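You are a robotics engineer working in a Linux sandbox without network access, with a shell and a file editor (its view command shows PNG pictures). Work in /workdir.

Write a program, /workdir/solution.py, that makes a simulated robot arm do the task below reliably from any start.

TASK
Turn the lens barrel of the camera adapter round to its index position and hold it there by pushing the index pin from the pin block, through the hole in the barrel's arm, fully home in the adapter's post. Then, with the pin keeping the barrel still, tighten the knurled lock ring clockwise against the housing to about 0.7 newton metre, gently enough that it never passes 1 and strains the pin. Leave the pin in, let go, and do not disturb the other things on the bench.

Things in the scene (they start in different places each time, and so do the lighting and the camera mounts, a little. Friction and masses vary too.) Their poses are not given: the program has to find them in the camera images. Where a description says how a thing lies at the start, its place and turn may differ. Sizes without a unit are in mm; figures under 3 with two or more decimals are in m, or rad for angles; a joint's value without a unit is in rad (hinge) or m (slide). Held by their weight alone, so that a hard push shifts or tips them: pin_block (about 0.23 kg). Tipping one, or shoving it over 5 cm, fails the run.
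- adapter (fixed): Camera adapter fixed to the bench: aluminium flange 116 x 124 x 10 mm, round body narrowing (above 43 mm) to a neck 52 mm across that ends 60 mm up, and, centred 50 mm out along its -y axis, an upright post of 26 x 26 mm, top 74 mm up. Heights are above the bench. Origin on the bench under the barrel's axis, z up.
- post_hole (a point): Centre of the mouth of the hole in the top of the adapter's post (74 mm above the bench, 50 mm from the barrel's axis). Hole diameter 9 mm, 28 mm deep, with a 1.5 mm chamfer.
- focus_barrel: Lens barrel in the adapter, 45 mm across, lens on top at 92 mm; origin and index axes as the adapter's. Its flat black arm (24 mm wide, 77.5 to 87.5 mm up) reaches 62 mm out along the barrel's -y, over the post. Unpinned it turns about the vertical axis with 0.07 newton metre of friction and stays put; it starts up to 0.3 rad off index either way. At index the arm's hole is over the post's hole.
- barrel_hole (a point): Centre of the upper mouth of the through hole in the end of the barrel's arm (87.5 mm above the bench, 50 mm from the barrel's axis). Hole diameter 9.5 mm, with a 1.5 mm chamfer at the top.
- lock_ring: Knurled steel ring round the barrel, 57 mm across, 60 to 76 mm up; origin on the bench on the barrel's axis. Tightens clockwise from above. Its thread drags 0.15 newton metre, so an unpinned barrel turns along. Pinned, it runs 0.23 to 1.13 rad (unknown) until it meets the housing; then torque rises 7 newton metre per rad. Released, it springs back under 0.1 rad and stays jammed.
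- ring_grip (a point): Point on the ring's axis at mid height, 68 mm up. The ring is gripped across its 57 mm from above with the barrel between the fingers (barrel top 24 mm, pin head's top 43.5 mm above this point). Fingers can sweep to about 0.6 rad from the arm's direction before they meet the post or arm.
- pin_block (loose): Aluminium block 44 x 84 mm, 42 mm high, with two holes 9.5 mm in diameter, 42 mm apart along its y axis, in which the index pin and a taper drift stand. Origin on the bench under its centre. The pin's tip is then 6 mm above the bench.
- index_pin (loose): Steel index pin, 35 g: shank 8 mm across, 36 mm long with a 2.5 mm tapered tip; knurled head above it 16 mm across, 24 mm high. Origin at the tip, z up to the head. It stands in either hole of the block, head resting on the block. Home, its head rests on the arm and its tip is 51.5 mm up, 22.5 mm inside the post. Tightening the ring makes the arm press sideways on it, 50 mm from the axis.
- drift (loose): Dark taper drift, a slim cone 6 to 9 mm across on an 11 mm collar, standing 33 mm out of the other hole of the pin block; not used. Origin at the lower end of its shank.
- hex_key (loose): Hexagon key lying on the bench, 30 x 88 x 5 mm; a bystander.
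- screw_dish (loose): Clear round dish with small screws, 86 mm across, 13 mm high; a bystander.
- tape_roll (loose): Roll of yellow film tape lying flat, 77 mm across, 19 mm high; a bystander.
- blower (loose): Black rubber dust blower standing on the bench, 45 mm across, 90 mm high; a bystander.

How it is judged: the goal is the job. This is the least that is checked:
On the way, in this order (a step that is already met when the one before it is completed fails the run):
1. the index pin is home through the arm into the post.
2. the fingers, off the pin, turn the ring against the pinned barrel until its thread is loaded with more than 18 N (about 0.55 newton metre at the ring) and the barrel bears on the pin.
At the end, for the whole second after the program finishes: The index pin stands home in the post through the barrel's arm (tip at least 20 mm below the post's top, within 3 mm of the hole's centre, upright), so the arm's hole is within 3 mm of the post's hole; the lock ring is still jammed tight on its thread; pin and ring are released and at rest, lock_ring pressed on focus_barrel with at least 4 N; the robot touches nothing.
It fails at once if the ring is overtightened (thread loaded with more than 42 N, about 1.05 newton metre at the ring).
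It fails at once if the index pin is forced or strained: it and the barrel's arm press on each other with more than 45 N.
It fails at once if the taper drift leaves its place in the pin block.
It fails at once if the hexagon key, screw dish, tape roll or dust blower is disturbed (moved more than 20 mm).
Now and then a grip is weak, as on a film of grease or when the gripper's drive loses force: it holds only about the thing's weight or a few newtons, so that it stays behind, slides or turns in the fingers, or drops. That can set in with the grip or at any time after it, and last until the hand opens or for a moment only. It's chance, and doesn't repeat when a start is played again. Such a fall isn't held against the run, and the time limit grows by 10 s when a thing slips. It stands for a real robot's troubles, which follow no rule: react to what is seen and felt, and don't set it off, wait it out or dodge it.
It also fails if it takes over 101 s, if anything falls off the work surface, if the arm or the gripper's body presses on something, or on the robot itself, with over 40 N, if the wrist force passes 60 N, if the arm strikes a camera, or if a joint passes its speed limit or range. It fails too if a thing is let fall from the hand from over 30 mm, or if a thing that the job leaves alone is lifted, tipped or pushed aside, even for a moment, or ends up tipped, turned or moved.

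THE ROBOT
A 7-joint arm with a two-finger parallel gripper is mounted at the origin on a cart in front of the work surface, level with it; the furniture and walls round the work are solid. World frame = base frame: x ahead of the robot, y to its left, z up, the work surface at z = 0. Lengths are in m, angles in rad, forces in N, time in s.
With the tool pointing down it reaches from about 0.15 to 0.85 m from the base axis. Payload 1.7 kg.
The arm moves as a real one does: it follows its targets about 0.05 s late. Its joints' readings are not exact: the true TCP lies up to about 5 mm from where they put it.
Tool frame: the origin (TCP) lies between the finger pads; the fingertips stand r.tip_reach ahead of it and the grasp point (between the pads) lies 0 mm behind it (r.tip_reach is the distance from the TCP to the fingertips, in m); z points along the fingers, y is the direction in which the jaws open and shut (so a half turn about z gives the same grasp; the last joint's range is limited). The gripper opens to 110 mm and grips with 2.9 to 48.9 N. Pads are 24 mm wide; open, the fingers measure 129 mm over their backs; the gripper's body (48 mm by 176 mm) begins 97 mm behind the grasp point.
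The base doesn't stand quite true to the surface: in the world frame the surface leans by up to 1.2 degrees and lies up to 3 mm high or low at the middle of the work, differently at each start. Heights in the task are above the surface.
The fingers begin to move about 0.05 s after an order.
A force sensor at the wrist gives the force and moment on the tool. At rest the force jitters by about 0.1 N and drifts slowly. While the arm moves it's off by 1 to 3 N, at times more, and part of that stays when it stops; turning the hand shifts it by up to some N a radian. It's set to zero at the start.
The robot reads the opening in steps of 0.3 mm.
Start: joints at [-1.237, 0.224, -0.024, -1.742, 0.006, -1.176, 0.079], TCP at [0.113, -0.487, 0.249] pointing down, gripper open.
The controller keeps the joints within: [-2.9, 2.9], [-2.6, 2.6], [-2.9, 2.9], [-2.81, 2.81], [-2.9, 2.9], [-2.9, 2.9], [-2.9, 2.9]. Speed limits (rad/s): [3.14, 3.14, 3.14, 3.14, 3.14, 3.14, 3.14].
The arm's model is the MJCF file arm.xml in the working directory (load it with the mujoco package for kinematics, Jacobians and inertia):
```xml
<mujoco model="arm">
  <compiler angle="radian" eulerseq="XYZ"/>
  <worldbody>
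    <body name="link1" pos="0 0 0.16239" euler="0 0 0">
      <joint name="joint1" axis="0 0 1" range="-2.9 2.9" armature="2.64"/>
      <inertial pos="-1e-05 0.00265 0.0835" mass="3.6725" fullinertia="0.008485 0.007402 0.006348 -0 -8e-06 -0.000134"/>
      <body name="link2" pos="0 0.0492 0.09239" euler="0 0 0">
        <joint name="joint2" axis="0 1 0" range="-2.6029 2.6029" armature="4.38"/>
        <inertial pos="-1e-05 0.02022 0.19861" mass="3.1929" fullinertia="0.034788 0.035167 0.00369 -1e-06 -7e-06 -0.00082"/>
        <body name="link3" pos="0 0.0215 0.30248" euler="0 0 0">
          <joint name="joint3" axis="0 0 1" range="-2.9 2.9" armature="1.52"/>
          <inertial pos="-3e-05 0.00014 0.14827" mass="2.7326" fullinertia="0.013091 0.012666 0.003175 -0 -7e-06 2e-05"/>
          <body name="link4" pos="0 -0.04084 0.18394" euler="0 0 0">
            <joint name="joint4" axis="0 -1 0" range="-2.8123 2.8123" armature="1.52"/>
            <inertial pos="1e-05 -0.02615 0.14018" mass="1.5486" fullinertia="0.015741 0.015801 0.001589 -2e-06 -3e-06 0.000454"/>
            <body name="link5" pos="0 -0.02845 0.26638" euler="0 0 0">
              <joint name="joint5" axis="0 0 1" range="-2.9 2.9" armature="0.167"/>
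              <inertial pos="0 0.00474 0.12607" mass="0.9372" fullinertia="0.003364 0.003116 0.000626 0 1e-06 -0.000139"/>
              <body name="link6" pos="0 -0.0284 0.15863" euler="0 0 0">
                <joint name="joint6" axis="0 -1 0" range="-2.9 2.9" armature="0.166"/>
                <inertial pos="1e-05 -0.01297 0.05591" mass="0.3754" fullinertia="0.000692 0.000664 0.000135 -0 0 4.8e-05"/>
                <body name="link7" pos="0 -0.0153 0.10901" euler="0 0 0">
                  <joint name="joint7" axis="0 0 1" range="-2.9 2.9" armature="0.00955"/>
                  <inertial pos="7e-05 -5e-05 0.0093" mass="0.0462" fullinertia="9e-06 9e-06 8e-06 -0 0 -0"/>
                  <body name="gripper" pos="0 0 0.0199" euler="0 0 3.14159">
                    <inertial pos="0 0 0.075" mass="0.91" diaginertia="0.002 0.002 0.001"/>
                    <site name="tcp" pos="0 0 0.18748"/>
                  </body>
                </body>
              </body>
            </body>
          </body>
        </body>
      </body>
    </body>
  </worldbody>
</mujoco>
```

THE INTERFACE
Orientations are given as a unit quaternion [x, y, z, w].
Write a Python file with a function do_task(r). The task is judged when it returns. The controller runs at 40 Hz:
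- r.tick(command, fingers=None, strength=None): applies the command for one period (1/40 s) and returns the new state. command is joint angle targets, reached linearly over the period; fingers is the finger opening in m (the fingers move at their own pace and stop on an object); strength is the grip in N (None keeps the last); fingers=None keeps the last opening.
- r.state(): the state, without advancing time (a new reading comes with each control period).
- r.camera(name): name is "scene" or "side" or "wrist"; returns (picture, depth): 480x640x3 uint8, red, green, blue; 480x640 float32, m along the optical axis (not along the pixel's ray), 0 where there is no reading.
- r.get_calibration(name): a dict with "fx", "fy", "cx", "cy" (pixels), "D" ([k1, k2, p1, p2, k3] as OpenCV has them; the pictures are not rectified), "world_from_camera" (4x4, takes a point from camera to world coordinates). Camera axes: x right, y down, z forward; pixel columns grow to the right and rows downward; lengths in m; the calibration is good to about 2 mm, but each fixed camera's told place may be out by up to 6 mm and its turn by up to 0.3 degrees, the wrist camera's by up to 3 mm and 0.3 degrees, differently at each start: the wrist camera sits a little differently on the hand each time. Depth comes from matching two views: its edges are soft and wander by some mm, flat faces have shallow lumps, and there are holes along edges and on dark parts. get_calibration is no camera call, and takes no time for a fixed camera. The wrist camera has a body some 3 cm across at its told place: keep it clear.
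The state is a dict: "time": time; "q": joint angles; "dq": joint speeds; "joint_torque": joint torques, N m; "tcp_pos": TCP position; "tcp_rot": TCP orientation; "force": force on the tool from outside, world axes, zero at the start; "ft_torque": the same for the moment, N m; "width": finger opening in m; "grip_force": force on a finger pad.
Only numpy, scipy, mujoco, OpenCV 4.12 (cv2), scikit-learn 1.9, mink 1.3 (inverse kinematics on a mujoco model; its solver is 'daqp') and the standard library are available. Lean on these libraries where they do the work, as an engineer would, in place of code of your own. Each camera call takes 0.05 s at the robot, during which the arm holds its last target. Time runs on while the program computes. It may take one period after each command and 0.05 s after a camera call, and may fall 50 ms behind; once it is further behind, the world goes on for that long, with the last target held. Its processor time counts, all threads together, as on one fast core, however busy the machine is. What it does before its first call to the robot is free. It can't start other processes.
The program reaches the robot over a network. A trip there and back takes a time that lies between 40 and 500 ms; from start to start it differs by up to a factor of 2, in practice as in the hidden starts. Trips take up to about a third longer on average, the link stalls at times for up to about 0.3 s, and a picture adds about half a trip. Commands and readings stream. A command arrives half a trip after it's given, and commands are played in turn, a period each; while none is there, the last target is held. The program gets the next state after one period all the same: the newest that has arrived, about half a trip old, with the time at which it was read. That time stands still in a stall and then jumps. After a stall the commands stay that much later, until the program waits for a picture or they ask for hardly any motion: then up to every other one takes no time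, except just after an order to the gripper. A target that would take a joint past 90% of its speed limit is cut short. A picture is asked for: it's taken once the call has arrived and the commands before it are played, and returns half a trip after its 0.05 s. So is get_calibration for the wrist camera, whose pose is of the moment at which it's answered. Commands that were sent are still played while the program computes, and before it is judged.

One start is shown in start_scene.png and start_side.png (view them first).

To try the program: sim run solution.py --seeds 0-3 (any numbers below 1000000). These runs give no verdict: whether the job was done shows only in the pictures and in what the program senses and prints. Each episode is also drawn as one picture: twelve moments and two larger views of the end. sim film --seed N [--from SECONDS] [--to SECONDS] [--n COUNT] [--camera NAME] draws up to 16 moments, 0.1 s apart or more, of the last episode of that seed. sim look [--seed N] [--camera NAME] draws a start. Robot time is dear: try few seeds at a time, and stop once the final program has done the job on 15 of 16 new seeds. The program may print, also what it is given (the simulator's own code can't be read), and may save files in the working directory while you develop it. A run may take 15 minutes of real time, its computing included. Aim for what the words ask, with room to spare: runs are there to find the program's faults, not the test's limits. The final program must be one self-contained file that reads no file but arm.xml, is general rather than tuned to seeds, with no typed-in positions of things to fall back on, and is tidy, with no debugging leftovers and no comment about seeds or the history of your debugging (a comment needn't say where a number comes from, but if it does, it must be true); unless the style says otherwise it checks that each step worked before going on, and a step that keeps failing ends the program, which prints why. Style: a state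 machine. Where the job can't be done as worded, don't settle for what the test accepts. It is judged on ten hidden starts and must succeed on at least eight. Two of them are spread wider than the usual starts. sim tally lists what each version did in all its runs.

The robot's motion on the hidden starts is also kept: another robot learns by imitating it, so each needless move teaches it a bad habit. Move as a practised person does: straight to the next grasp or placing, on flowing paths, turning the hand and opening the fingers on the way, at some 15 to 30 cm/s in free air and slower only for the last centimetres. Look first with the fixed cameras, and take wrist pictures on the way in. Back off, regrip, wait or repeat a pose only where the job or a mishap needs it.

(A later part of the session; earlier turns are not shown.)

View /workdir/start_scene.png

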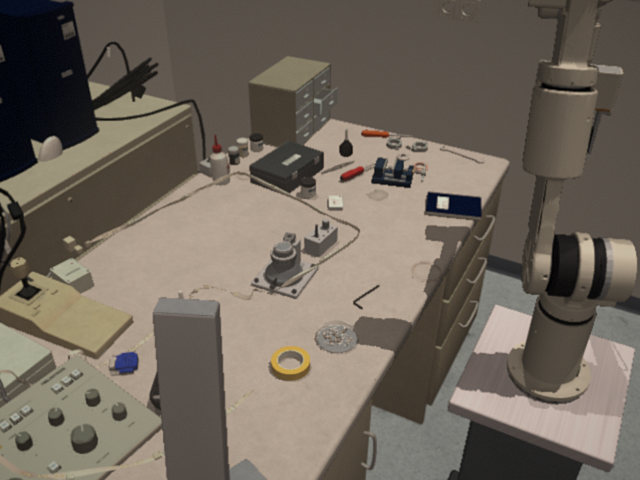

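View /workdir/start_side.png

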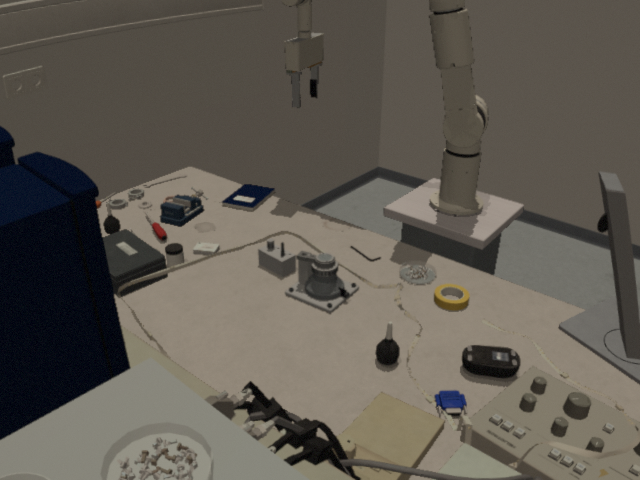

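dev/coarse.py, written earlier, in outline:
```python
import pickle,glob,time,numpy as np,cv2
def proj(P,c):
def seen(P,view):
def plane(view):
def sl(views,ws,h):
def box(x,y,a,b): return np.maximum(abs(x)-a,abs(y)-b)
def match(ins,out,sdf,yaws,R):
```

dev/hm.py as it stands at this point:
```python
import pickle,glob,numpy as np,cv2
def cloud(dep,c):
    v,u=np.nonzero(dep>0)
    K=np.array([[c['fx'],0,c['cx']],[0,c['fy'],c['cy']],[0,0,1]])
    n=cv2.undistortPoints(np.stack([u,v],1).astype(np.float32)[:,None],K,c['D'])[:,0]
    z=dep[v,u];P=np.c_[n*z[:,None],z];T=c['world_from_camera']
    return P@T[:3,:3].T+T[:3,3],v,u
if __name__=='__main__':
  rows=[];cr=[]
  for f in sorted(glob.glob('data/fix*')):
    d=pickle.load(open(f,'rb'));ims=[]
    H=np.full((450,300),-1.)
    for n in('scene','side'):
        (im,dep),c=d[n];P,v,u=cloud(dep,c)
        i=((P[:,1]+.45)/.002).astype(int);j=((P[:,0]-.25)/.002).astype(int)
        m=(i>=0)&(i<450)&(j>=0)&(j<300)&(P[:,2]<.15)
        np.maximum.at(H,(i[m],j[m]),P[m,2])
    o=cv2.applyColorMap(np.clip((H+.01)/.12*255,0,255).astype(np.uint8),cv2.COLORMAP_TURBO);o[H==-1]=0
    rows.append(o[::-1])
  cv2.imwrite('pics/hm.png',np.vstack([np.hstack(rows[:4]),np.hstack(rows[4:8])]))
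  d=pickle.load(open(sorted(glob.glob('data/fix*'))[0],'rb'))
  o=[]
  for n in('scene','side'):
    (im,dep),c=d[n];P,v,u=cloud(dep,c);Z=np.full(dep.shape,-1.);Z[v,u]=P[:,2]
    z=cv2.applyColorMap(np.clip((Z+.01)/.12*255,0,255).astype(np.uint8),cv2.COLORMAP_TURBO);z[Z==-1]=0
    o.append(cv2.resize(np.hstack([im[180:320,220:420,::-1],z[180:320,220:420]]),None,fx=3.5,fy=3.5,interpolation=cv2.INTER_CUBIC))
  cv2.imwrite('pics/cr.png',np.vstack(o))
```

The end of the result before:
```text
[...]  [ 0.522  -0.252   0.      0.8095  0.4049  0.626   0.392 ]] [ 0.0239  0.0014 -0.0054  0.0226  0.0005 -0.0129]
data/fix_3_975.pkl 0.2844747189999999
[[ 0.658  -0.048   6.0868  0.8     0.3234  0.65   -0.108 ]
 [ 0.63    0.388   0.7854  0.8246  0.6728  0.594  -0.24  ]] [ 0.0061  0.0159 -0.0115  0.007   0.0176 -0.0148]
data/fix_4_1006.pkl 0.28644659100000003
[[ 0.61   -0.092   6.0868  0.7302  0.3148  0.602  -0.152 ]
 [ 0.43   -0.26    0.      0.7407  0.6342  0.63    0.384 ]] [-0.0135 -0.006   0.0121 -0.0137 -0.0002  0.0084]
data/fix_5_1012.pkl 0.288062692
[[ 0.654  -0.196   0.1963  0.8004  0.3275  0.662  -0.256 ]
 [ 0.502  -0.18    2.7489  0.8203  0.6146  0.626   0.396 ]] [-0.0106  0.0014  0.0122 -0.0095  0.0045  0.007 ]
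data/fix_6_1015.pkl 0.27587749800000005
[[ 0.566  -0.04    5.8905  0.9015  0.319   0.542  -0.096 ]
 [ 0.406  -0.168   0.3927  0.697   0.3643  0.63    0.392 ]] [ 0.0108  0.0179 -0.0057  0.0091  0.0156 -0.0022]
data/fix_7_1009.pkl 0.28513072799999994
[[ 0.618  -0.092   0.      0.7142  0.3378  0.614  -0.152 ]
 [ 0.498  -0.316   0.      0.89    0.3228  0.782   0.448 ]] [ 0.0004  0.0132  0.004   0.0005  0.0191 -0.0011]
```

```bash
cd /workdir; sed -i 's/np.fmax(\*C)/np.fmin(*C)/' dev/coarse.py; python dev/coarse.py | grep -v pkl | cut -c1-70
cat > dev/cap1.py <<'E'
E
cat dev/coarse.py | sed '/^if __name__/,$d' > dev/cap1.py; cat >> dev/cap1.py <<'E'
import mujoco,mink,os
from scipy.spatial.transform import Rotation as Rot
model=mujoco.MjModel.from_xml_path('arm.xml');cfg=mink.Configuration(model)
ft=mink.FrameTask('tcp','site',1.,.3);pt=mink.PostureTask(model,1e-3)
def ik(p,R):
    ft.set_target(mink.SE3.from_rotation_and_translation(mink.SO3.from_matrix(R),p))
    for _ in range(2):
        q=cfg.q;q[2]*=.9;pt.set_target(q)
        cfg.integrate_inplace(mink.solve_ik(cfg,[ft,pt],1.,'daqp',1e-9),1.)
    return cfg.q
def down(a): return Rot.from_euler('z',a).as_matrix()@np.diag([1.,-1,-1])
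def do_task(r):
    d={'state':r.state()};cfg.update(d['state']['q'])
    for n in('scene','side'): d[n]=(r.camera(n),r.get_calibration(n))
    o,w=coarse(d);print(o);d['o']=o;d['w']=w;w=w.mean(0)
    cur=[d['state']['tcp_pos'],Rot.from_quat(d['state']['tcp_rot']).as_matrix()];log=[];d['pics']=[]
    def go(p,a,f=None):
        p=np.array(p);p[2]+=p[:2]@w[:2]+w[2];R=down(a);n=int(40*max(.7,np.linalg.norm(p-cur[0])/.16));rv=Rot.from_matrix(R@cur[1].T).as_rotvec()
        for i in range(1,n+1):
            s=i/n;s=s**3*(10-15*s+6*s*s);q=ik(cur[0]+s*(p-cur[0]),Rot.from_rotvec(s*rv).as_matrix()@cur[1]);log.append((q,r.tick(q,f)))
        cur[:]=p,R
        im=r.camera('wrist');s=r.state();d['pics'].append((im,r.get_calibration('wrist'),s,r.state(),p,R));print(s['tcp_pos']-p,s['q'],s['force'])
    A,B=o;ya=(A[2]+np.pi)%(2*np.pi)-np.pi-np.pi/2;u=np.array([np.cos(ya),np.sin(ya)])
    go([B[0],B[1],.12],ya,.04)
    go([*(A[:2]+.05*u),.16],ya,.016)
    go([*(A[:2]+.05*u),.125],ya,.016)
    d['log']=log
    pickle.dump(d,open('data/wr_%d.pkl'%(o[0,0]*1000+.5),'wb'))
E
sim run dev/cap1.py --seeds 0-2; ls data
```

```text
[[ 0.686  -0.132   6.0868  0.7862  0.3342  0.678  -0.192 ]
 [ 0.482  -0.228   0.      0.638   0.336   0.774   0.452 ]] [-0.0018  
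[[ 0.666  -0.092   0.3927  0.8119  0.3891  0.69   -0.148 ]
 [ 0.562  -0.272   2.9452  0.5829  0.3057  0.786   0.452 ]] [-0.0149  
[[ 0.622  -0.104   0.1963  0.7296  0.2897  0.646  -0.16  ]
 [ 0.526  -0.256   0.      0.5148  0.3279  0.778   0.452 ]] [ 0.0239  
[[ 0.658  -0.048   6.0868  0.8     0.3021  0.634  -0.104 ]
 [ 0.594  -0.24    0.      0.5753  0.2891  0.778   0.452 ]] [ 0.0061  
[[ 0.614  -0.096   5.8905  0.7266  0.2896  0.59   -0.152 ]
 [ 0.43   -0.26    0.      0.5189  0.3218  0.778   0.448 ]] [-0.0135 -
[[ 0.654  -0.196   0.1963  0.8004  0.3275  0.662  -0.256 ]
 [ 0.502  -0.18    2.7489  0.573   0.2941  0.778   0.46  ]] [-0.0106  
[[ 0.566  -0.044   5.8905  0.8828  0.2933  0.542  -0.1   ]
 [ 0.406  -0.164   0.3927  0.5179  0.3235  0.774   0.452 ]] [ 0.0108  
[[ 0.622  -0.1     6.0868  0.619   0.2602  0.598  -0.156 ]
 [ 0.498  -0.316   0.      0.5164  0.2769  0.782   0.448 ]] [ 0.0004  
seed 0: ran (8.6 s, 0.28 s of it while the program computed)
  peaks (forces smoothed over 0.04 s; joint_speed as a share of its limit): {'wrist_N': 0.84, 'joint_speed': 0.28}
  printed:
    [[ 0.686      -0.132       6.08683577  0.78616202  0.33422256  0.678
      -0.192     ]
     [ 0.482      -0.228       0.          0.6379962   0.33600697  0.774
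       0.452     ]]
    [-0.00020917 -0.00021842  0.00011509] [-3.65058186e-01  4.21241735e-01  2.84590090e-03 -1.82284888e+00
     -1.73271889e-03 -8.97432309e-01  1.40643379e+00] [0.04584616 0.08017579 0.1640174 ]
    [ 1.77120739e-04 -4.32475737e-05 -4.51651016e-04] [-0.20818509  0.67660269  0.01245575 -1.28129791 -0.00895968 -1.18409369
      1.57228013] [ 0.14552965 -0.06171277  0.01561883]
    [-3.33903341e-04  4.84883959e-05 -7.21091389e-04] [-2.01325791e-01  7.09087862e-01  3.00346098e-04 -1.31496108e+00
     -2.43938108e-04 -1.11881529e+00  1.56614838e+00] [ 0.17550095 -0.08582794  0.06847729]
seed 1: ran (10.2 s, 0.31 s of it while the program computed)
  peaks (forces smoothed over 0.04 s; joint_speed as a share of its limit): {'wrist_N': 1.54, 'joint_speed': 0.17}
  printed:
    [[ 0.666      -0.092       0.39269908  0.8118673   0.38910148  0.69
      -0.148     ]
     [ 0.562      -0.272       2.94524311  0.58292437  0.30565152  0.786
       0.452     ]]
    [-0.00019519 -0.00026649  0.00015973] [-0.38632872  0.57718604  0.00433228 -1.56700355 -0.00307832 -0.99726279
      0.79777154] [-0.00042967  0.16026639  0.06406995]
    [-2.92924190e-05  8.26159293e-05 -1.04269416e-04] [-0.14324762  0.6774323   0.00877666 -1.28919363 -0.00661041 -1.17531286
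      1.04435905] [ 0.05827891  0.19633562 -0.00942428]
    [-3.22950465e-04  4.80887970e-05 -7.87653065e-04] [-1.38564841e-01  7.10704589e-01  1.19789178e-04 -1.32235296e+00
     -6.50549567e-05 -1.10983586e+00  1.03965212e+00] [-0.04890567  0.09601209  0.01500261]
seed 2: ran (10.61 s, 0.29 s of it while the program computed)
  peaks (forces smoothed over 0.04 s; joint_speed as a share of its limit): {'wrist_N': 0.99, 'joint_speed': 0.25}
  printed:
    [[ 0.658      -0.048       6.08683577  0.80004638  0.30211371  0.634
      -0.104     ]
     [ 0.594      -0.24        0.          0.57530153  0.28909692  0.778
       0.452     ]]
    [-0.00015586 -0.00021235  0.00013519] [-3.19397192e-01  6.15292673e-01  1.73505727e-03 -1.52363013e+00
     -1.36355731e-03 -1.00255032e+00  1.45046727e+00] [-0.05410464 -0.09808007  0.035223  ]
    [ 6.33917012e-05 -6.13991233e-06  1.63132092e-04] [-0.08767335  0.59775227  0.00606321 -1.438129   -0.00442961 -1.10556136
      1.68605615] [-0.1605873  -0.04734121  0.08353882]
    [-3.02428400e-04  2.97547921e-05 -7.68509848e-04] [-8.40670600e-02  6.34661047e-01  5.92846265e-05 -1.47028911e+00
     -2.40539249e-05 -1.03794490e+00  1.68318012e+00] [ 0.03739883 -0.36386894  0.08966879]
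seed 0 drawn, picture: /workdir/pics/film_11_0.png
seed 1 drawn, picture: /workdir/pics/film_11_1.png
seed 2 drawn, picture: /workdir/pics/film_11_2.png
3 run
fix_0_972.pkl
fix_1_974.pkl
fix_2_979.pkl
fix_3_975.pkl
fix_4_1006.pkl
fix_5_1012.pkl
fix_6_1015.pkl
fix_7_1009.pkl
wr_658.pkl
wr_666.pkl
wr_686.pkl
```

```bash
cd /workdir; python - <<'E'
import pickle,glob,numpy as np,cv2
rows=[]
for f in sorted(glob.glob('data/wr*')):
    d=pickle.load(open(f,'rb'))
    rows.append(np.hstack([p[0][0][...,::-1] for p in d['pics']]))
cv2.imwrite('pics/a.png',np.vstack(rows))
o=[]
for p in d['pics']:
    (im,dep),c=p[:2]
    z=cv2.applyColorMap(np.clip((dep-.1)/.28*255,0,255).astype(np.uint8),cv2.COLORMAP_TURBO);z[dep==0]=0;o.append(z)
cv2.imwrite('pics/b.png',np.hstack(o))
E
```

View /workdir/pics/a.png

View /workdir/pics/b.png

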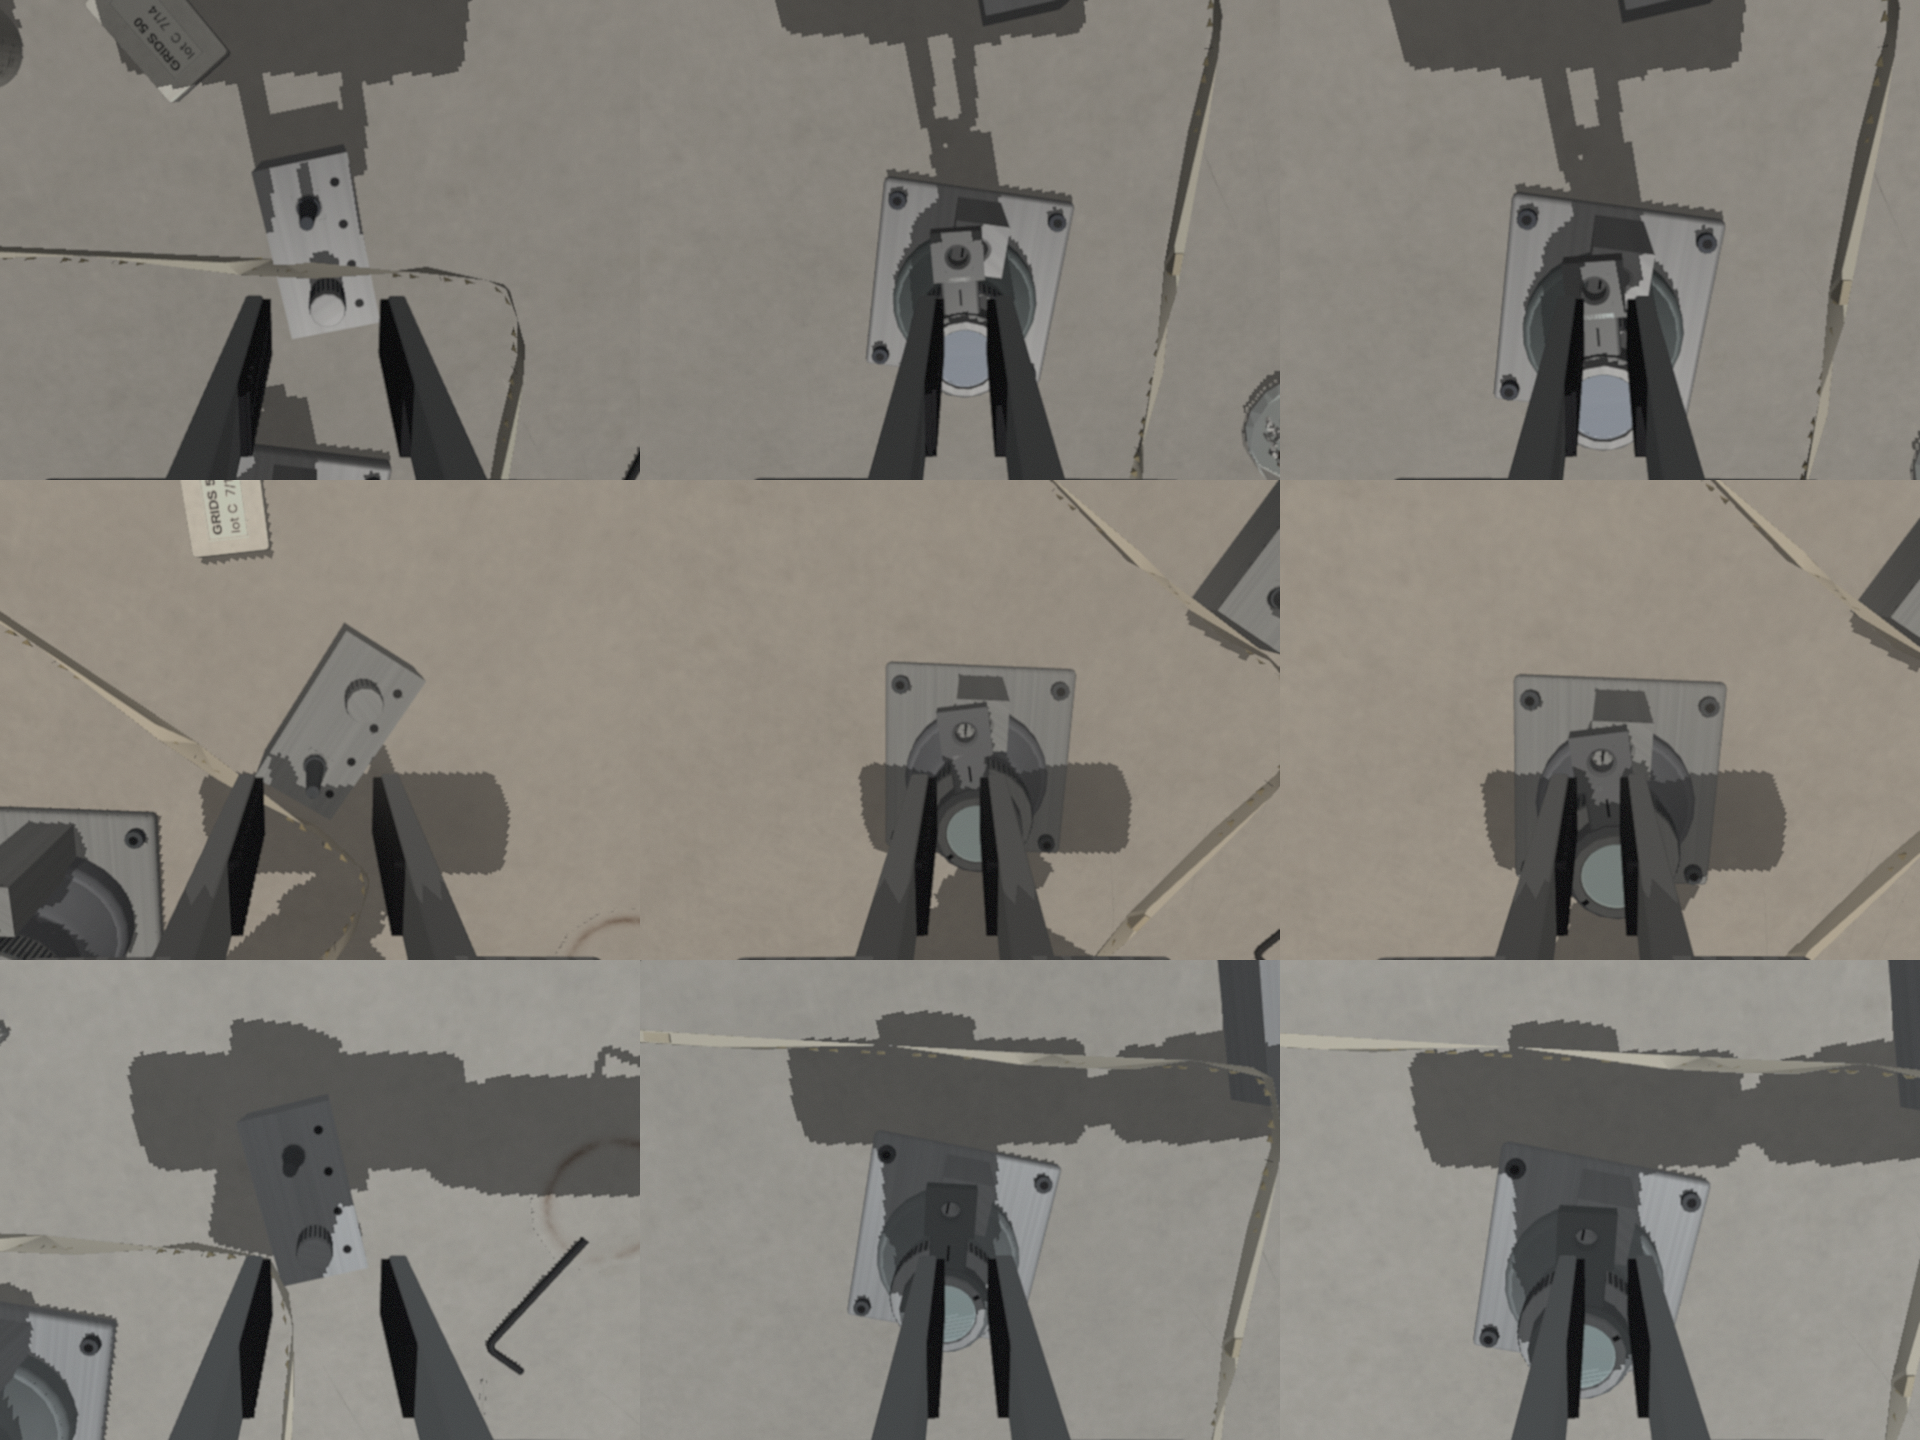

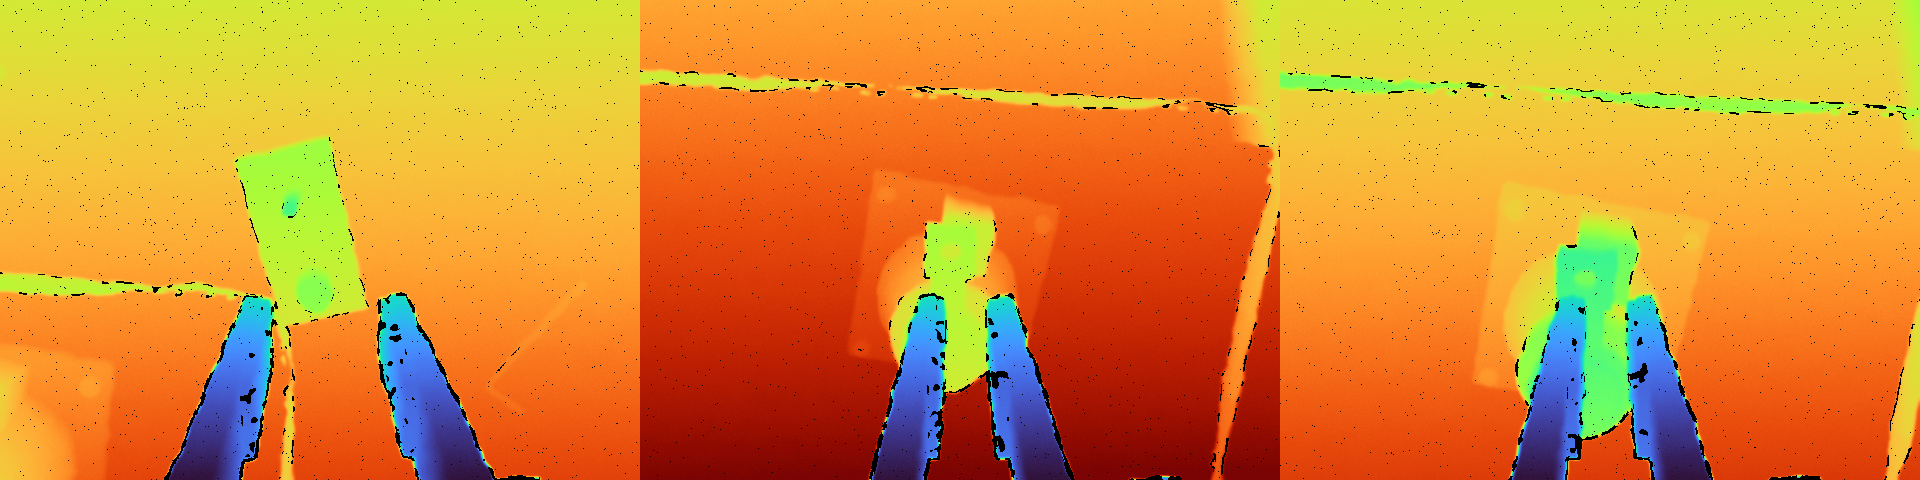

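```bash
cd /workdir; cat > dev/z.py <<'E'
import sys;sys.path.insert(0,'dev')
from coarse import *
from hm import cloud
np.set_printoptions(precision=4,suppress=True,linewidth=150)
rows=[]
for f in sorted(glob.glob('data/wr*')):
    d=pickle.load(open(f,'rb'));o=[]
    print(d['w'].ravel())
    for k,p in enumerate(d['pics']):
        (im,dep),c=p[:2];P,v,u=cloud(dep,c)
        Q=P[np.abs(P[:,2])<.03];A=np.c_[Q[:,:2],np.ones(len(Q))];w=d['w'].mean(0)
        for tol in(.01,.005,.003,.002,.002):
            m=np.abs(A@w-Q[:,2])<tol;w=np.linalg.lstsq(A[m],Q[m,2],rcond=None)[0]
        Z=np.full(dep.shape,np.nan);Z[v,u]=P[:,2]-P[:,:2]@w[:2]-w[2]
        h,e=np.histogram(Z[np.isfinite(Z)],np.arange(.005,.1,.0005));print(w,(A@w-Q[:,2])[m].std(),p[4][:2]@w[:2]+w[2],p[4][:2]@d['w'].mean(0)[:2]+d['w'].mean(0)[2],[round(e[i]+.00025,4) for i in range(3,len(h)-3) if h[i]==h[i-3:i+4].max() and h[i]>150])
        if k==1: continue
        lo,hi=((.02,.08),0,(.06,.1))[k]
        z=cv2.applyColorMap(np.clip((np.nan_to_num(Z)-lo)/(hi-lo)*255,0,255).astype(np.uint8),cv2.COLORMAP_TURBO);z[np.isnan(Z)]=0
        s=(slice(130,350),slice(230,430)) if k==0 else (slice(190,410),slice(230,430))
        o+=[np.clip(im[s][...,::-1]*1.4,0,255).astype(np.uint8),z[s]]
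    rows.append(np.hstack(o))
cv2.imwrite('pics/a.png',cv2.resize(np.vstack(rows),None,fx=2.4,fy=2.4,interpolation=cv2.INTER_CUBIC))
E
python dev/z.py
```

View /workdir/pics/a.png

```text
[ 0.0061  0.0159 -0.0115  0.007   0.0176 -0.0148]
[ 0.0028  0.0105 -0.0032] 0.0006907578100147114 -0.004007160249549545 -0.01327319253879602 [np.float64(0.0117), np.float64(0.0422), np.float64(0.0457), np.float64(0.0662)]
[ 0.0019  0.0104 -0.0027] 0.0007230679567508461 -0.0025126968500674787 -0.010521620553784682 [np.float64(0.0102), np.float64(0.0157), np.float64(0.0252), np.float64(0.0317), np.float64(0.0342), np.float64(0.0382), np.float64(0.0417), np.float64(0.0477), np.float64(0.0742), np.float64(0.0877), np.float64(0.0917)]
[ 0.0043  0.011  -0.0031] 0.0006946826040962114 -0.0013786085143445057 -0.010521620553784682 [np.float64(0.0102), np.float64(0.0157), np.float64(0.0257), np.float64(0.0287), np.float64(0.0307), np.float64(0.0367), np.float64(0.0462), np.float64(0.0482), np.float64(0.0742), np.float64(0.0877), np.float64(0.0917)]
[-0.0149  0.0026 -0.0008 -0.016  -0.0018  0.0087]
[-0.0146 -0.003   0.0083] 0.0006980208338795169 0.0008979886277916483 -0.004862837783882654 [np.float64(0.0097), np.float64(0.0202), np.float64(0.0257), np.float64(0.0292), np.float64(0.0317), np.float64(0.0347), np.float64(0.0422), np.float64(0.0662), np.float64(0.0737)]
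[-0.014  -0.0036  0.008 ] 0.0007177315948218746 -0.0010998418471055808 -0.006712517049374772 [np.float64(0.0102), np.float64(0.0152), np.float64(0.0257), np.float64(0.0312), np.float64(0.0332), np.float64(0.0417), np.float64(0.0457), np.float64(0.0477), np.float64(0.0742), np.float64(0.0872), np.float64(0.0917)]
[-0.0132 -0.0032  0.0075] 0.0006962501423258808 -0.0011122393452710376 -0.006712517049374772 [np.float64(0.0102), np.float64(0.0157), np.float64(0.0252), np.float64(0.0342), np.float64(0.0422), np.float64(0.0477), np.float64(0.0742), np.float64(0.0872), np.float64(0.0912)]
[-0.0018  0.0153  0.0012 -0.0041  0.0128  0.0023]
[0.0056 0.008  0.0016] 0.000706821784419086 0.0024871213489788186 -0.0029198465026537054 [np.float64(0.0097), np.float64(0.0157), np.float64(0.0197), np.float64(0.0237), np.float64(0.0257), np.float64(0.0277), np.float64(0.0312), np.float64(0.0377), np.float64(0.0417), np.float64(0.0657)]
[0.0053 0.0068 0.0006] 0.0007192712785749283 0.002942104781713464 -0.0028382105742093683 [np.float64(0.0097), np.float64(0.0162), np.float64(0.0197), np.float64(0.0257), np.float64(0.0302), np.float64(0.0332), np.float64(0.0377), np.float64(0.0417), np.float64(0.0462), np.float64(0.0757), np.float64(0.0877), np.float64(0.0917)]
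[ 0.0061  0.0072 -0.0002] 0.0006978442813694521 0.002655629654723827 -0.0028382105742093683 [np.float64(0.0097), np.float64(0.0157), np.float64(0.0207), np.float64(0.0257), np.float64(0.0302), np.float64(0.0352), np.float64(0.0462), np.float64(0.0737), np.float64(0.0762), np.float64(0.0877), np.float64(0.0917)]
```

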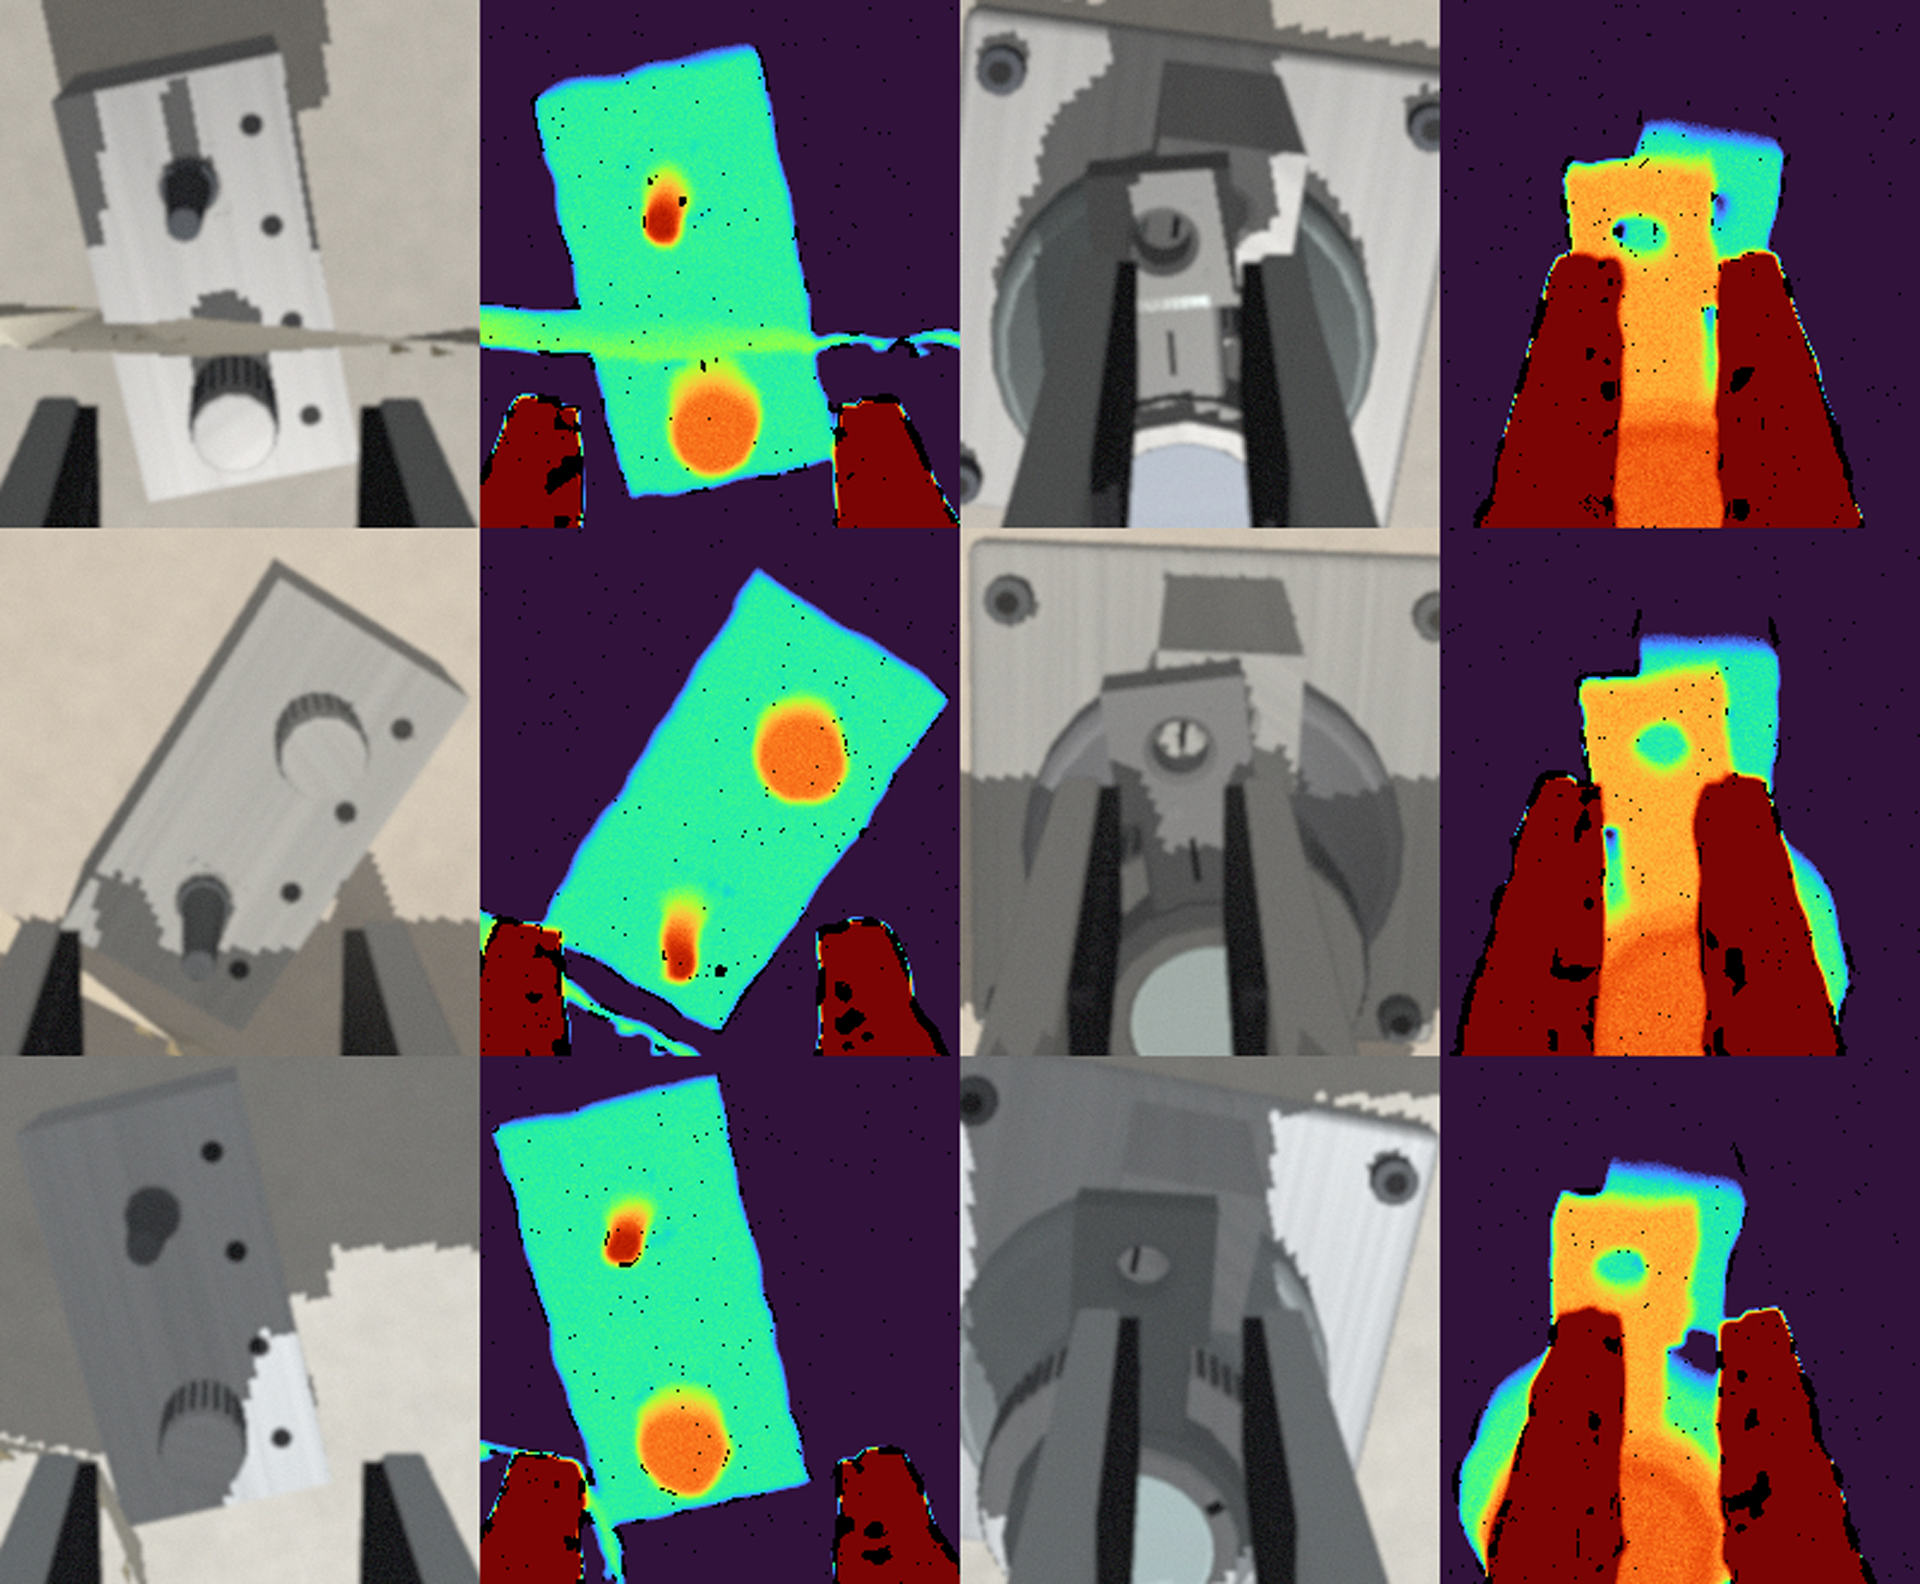

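```bash
cd /workdir; cat > dev/fg.py <<'E'
import sys;sys.path.insert(0,'dev')
from coarse import *
from hm import cloud
from scipy.spatial.transform import Rotation as Rot
import matplotlib
E
python -c "import matplotlib" ; cat > dev/fg.py <<'E'
import sys;sys.path.insert(0,'dev')
from coarse import *
from hm import cloud
from scipy.spatial.transform import Rotation as Rot
np.set_printoptions(precision=4,suppress=True,linewidth=150)
o=[]
for f in sorted(glob.glob('data/fix*')):
    d=pickle.load(open(f,'rb'));(im,dep),c=d['wrist'];s=d['state'];T=np.eye(4);T[:3,:3]=Rot.from_quat(s['tcp_rot']).as_matrix();T[:3,3]=s['tcp_pos']
    c=dict(c);c['world_from_camera']=np.linalg.inv(T)@c['world_from_camera']
    if not o: print(c)
    P,v,u=cloud(dep,c);r=[]
    for sg in(-1,1):
        m=(abs(P[:,0])<.008)&(P[:,2]>-.03)&(P[:,2]<0)&(abs(P[:,1]-sg*.055)<.006);r+=[m.sum(),np.median(P[m,1])]
        m=(P[:,0]>.005)&(P[:,2]>-.05)&(P[:,2]<0)&(abs(P[:,1]-sg*.061)<.002)
        r+=[m.sum(),*np.polyfit(P[m,2],P[m,0],1)]
    print(np.array(r),s['width'])
    big=cv2.resize(np.clip(im[280:480,:,::-1]*1.6,0,255).astype(np.uint8),None,fx=3,fy=3,interpolation=cv2.INTER_CUBIC)
    for sg in(-1,1):
        for x in(-.012,.012):
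            for z in (.011,-.04):
                uv,_=proj(np.array([x,sg*s['width']/2,z]),c);cv2.circle(big,(int((uv[0]+.5)*3),int((uv[1]-280+.5)*3)),3,(0,0,255),-1)
    o.append(np.hstack([big[:,150:600],big[:,1380:1830]]))
cv2.imwrite('pics/a.png',np.vstack([np.hstack(o[i:i+2]) for i in(0,2,4)]))
E
python dev/fg.py
```

View /workdir/pics/a.png

```text
{'fx': 524.2584772066499, 'fy': 524.2584772066499, 'cx': 322.8553551659626, 'cy': 239.0405580696927, 'D': array([0.0222, 0.    , 0.    , 0.    , 0.    ]), 'world_from_camera': array([[ 0.    , -0.962 , -0.273 ,  0.0811],
       [ 1.    , -0.0001,  0.0003, -0.0004],
       [-0.0003, -0.273 ,  0.962 , -0.1678],
       [ 0.    ,  0.    ,  0.    ,  1.    ]])}
[1363.       -0.054   923.       -0.0148    0.0093 1386.        0.0557 1094.       -0.0132    0.0094] 0.110352
[1323.       -0.0571 1294.        0.0165    0.0104 1452.        0.0528  641.       -0.0056    0.0102] 0.110352
[1338.       -0.0547 1044.        0.0031    0.0118 1400.        0.0549  988.       -0.015     0.0113] 0.110352
[1562.       -0.0549 1059.       -0.0108    0.0088 1488.        0.0556 1161.       -0.0146    0.0083] 0.110352
[1416.       -0.0552 1045.       -0.0072    0.0116 1408.        0.0551 1046.       -0.0054    0.0122] 0.110352
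[1475.       -0.0539  840.       -0.0131    0.0111 1400.        0.0557 1056.       -0.0042    0.0115] 0.110352
[1433.       -0.0561 1136.       -0.0095    0.0108 1347.        0.0542  884.       -0.0068    0.0116] 0.110352
[1176.       -0.0541  897.       -0.0068    0.0138 1331.        0.0555 1095.        0.0069    0.014 ] 0.110352
Traceback (most recent call last):
  File "<string>", line 1, in <module>
    import matplotlib
ModuleNotFoundError: No module named 'matplotlib'
```

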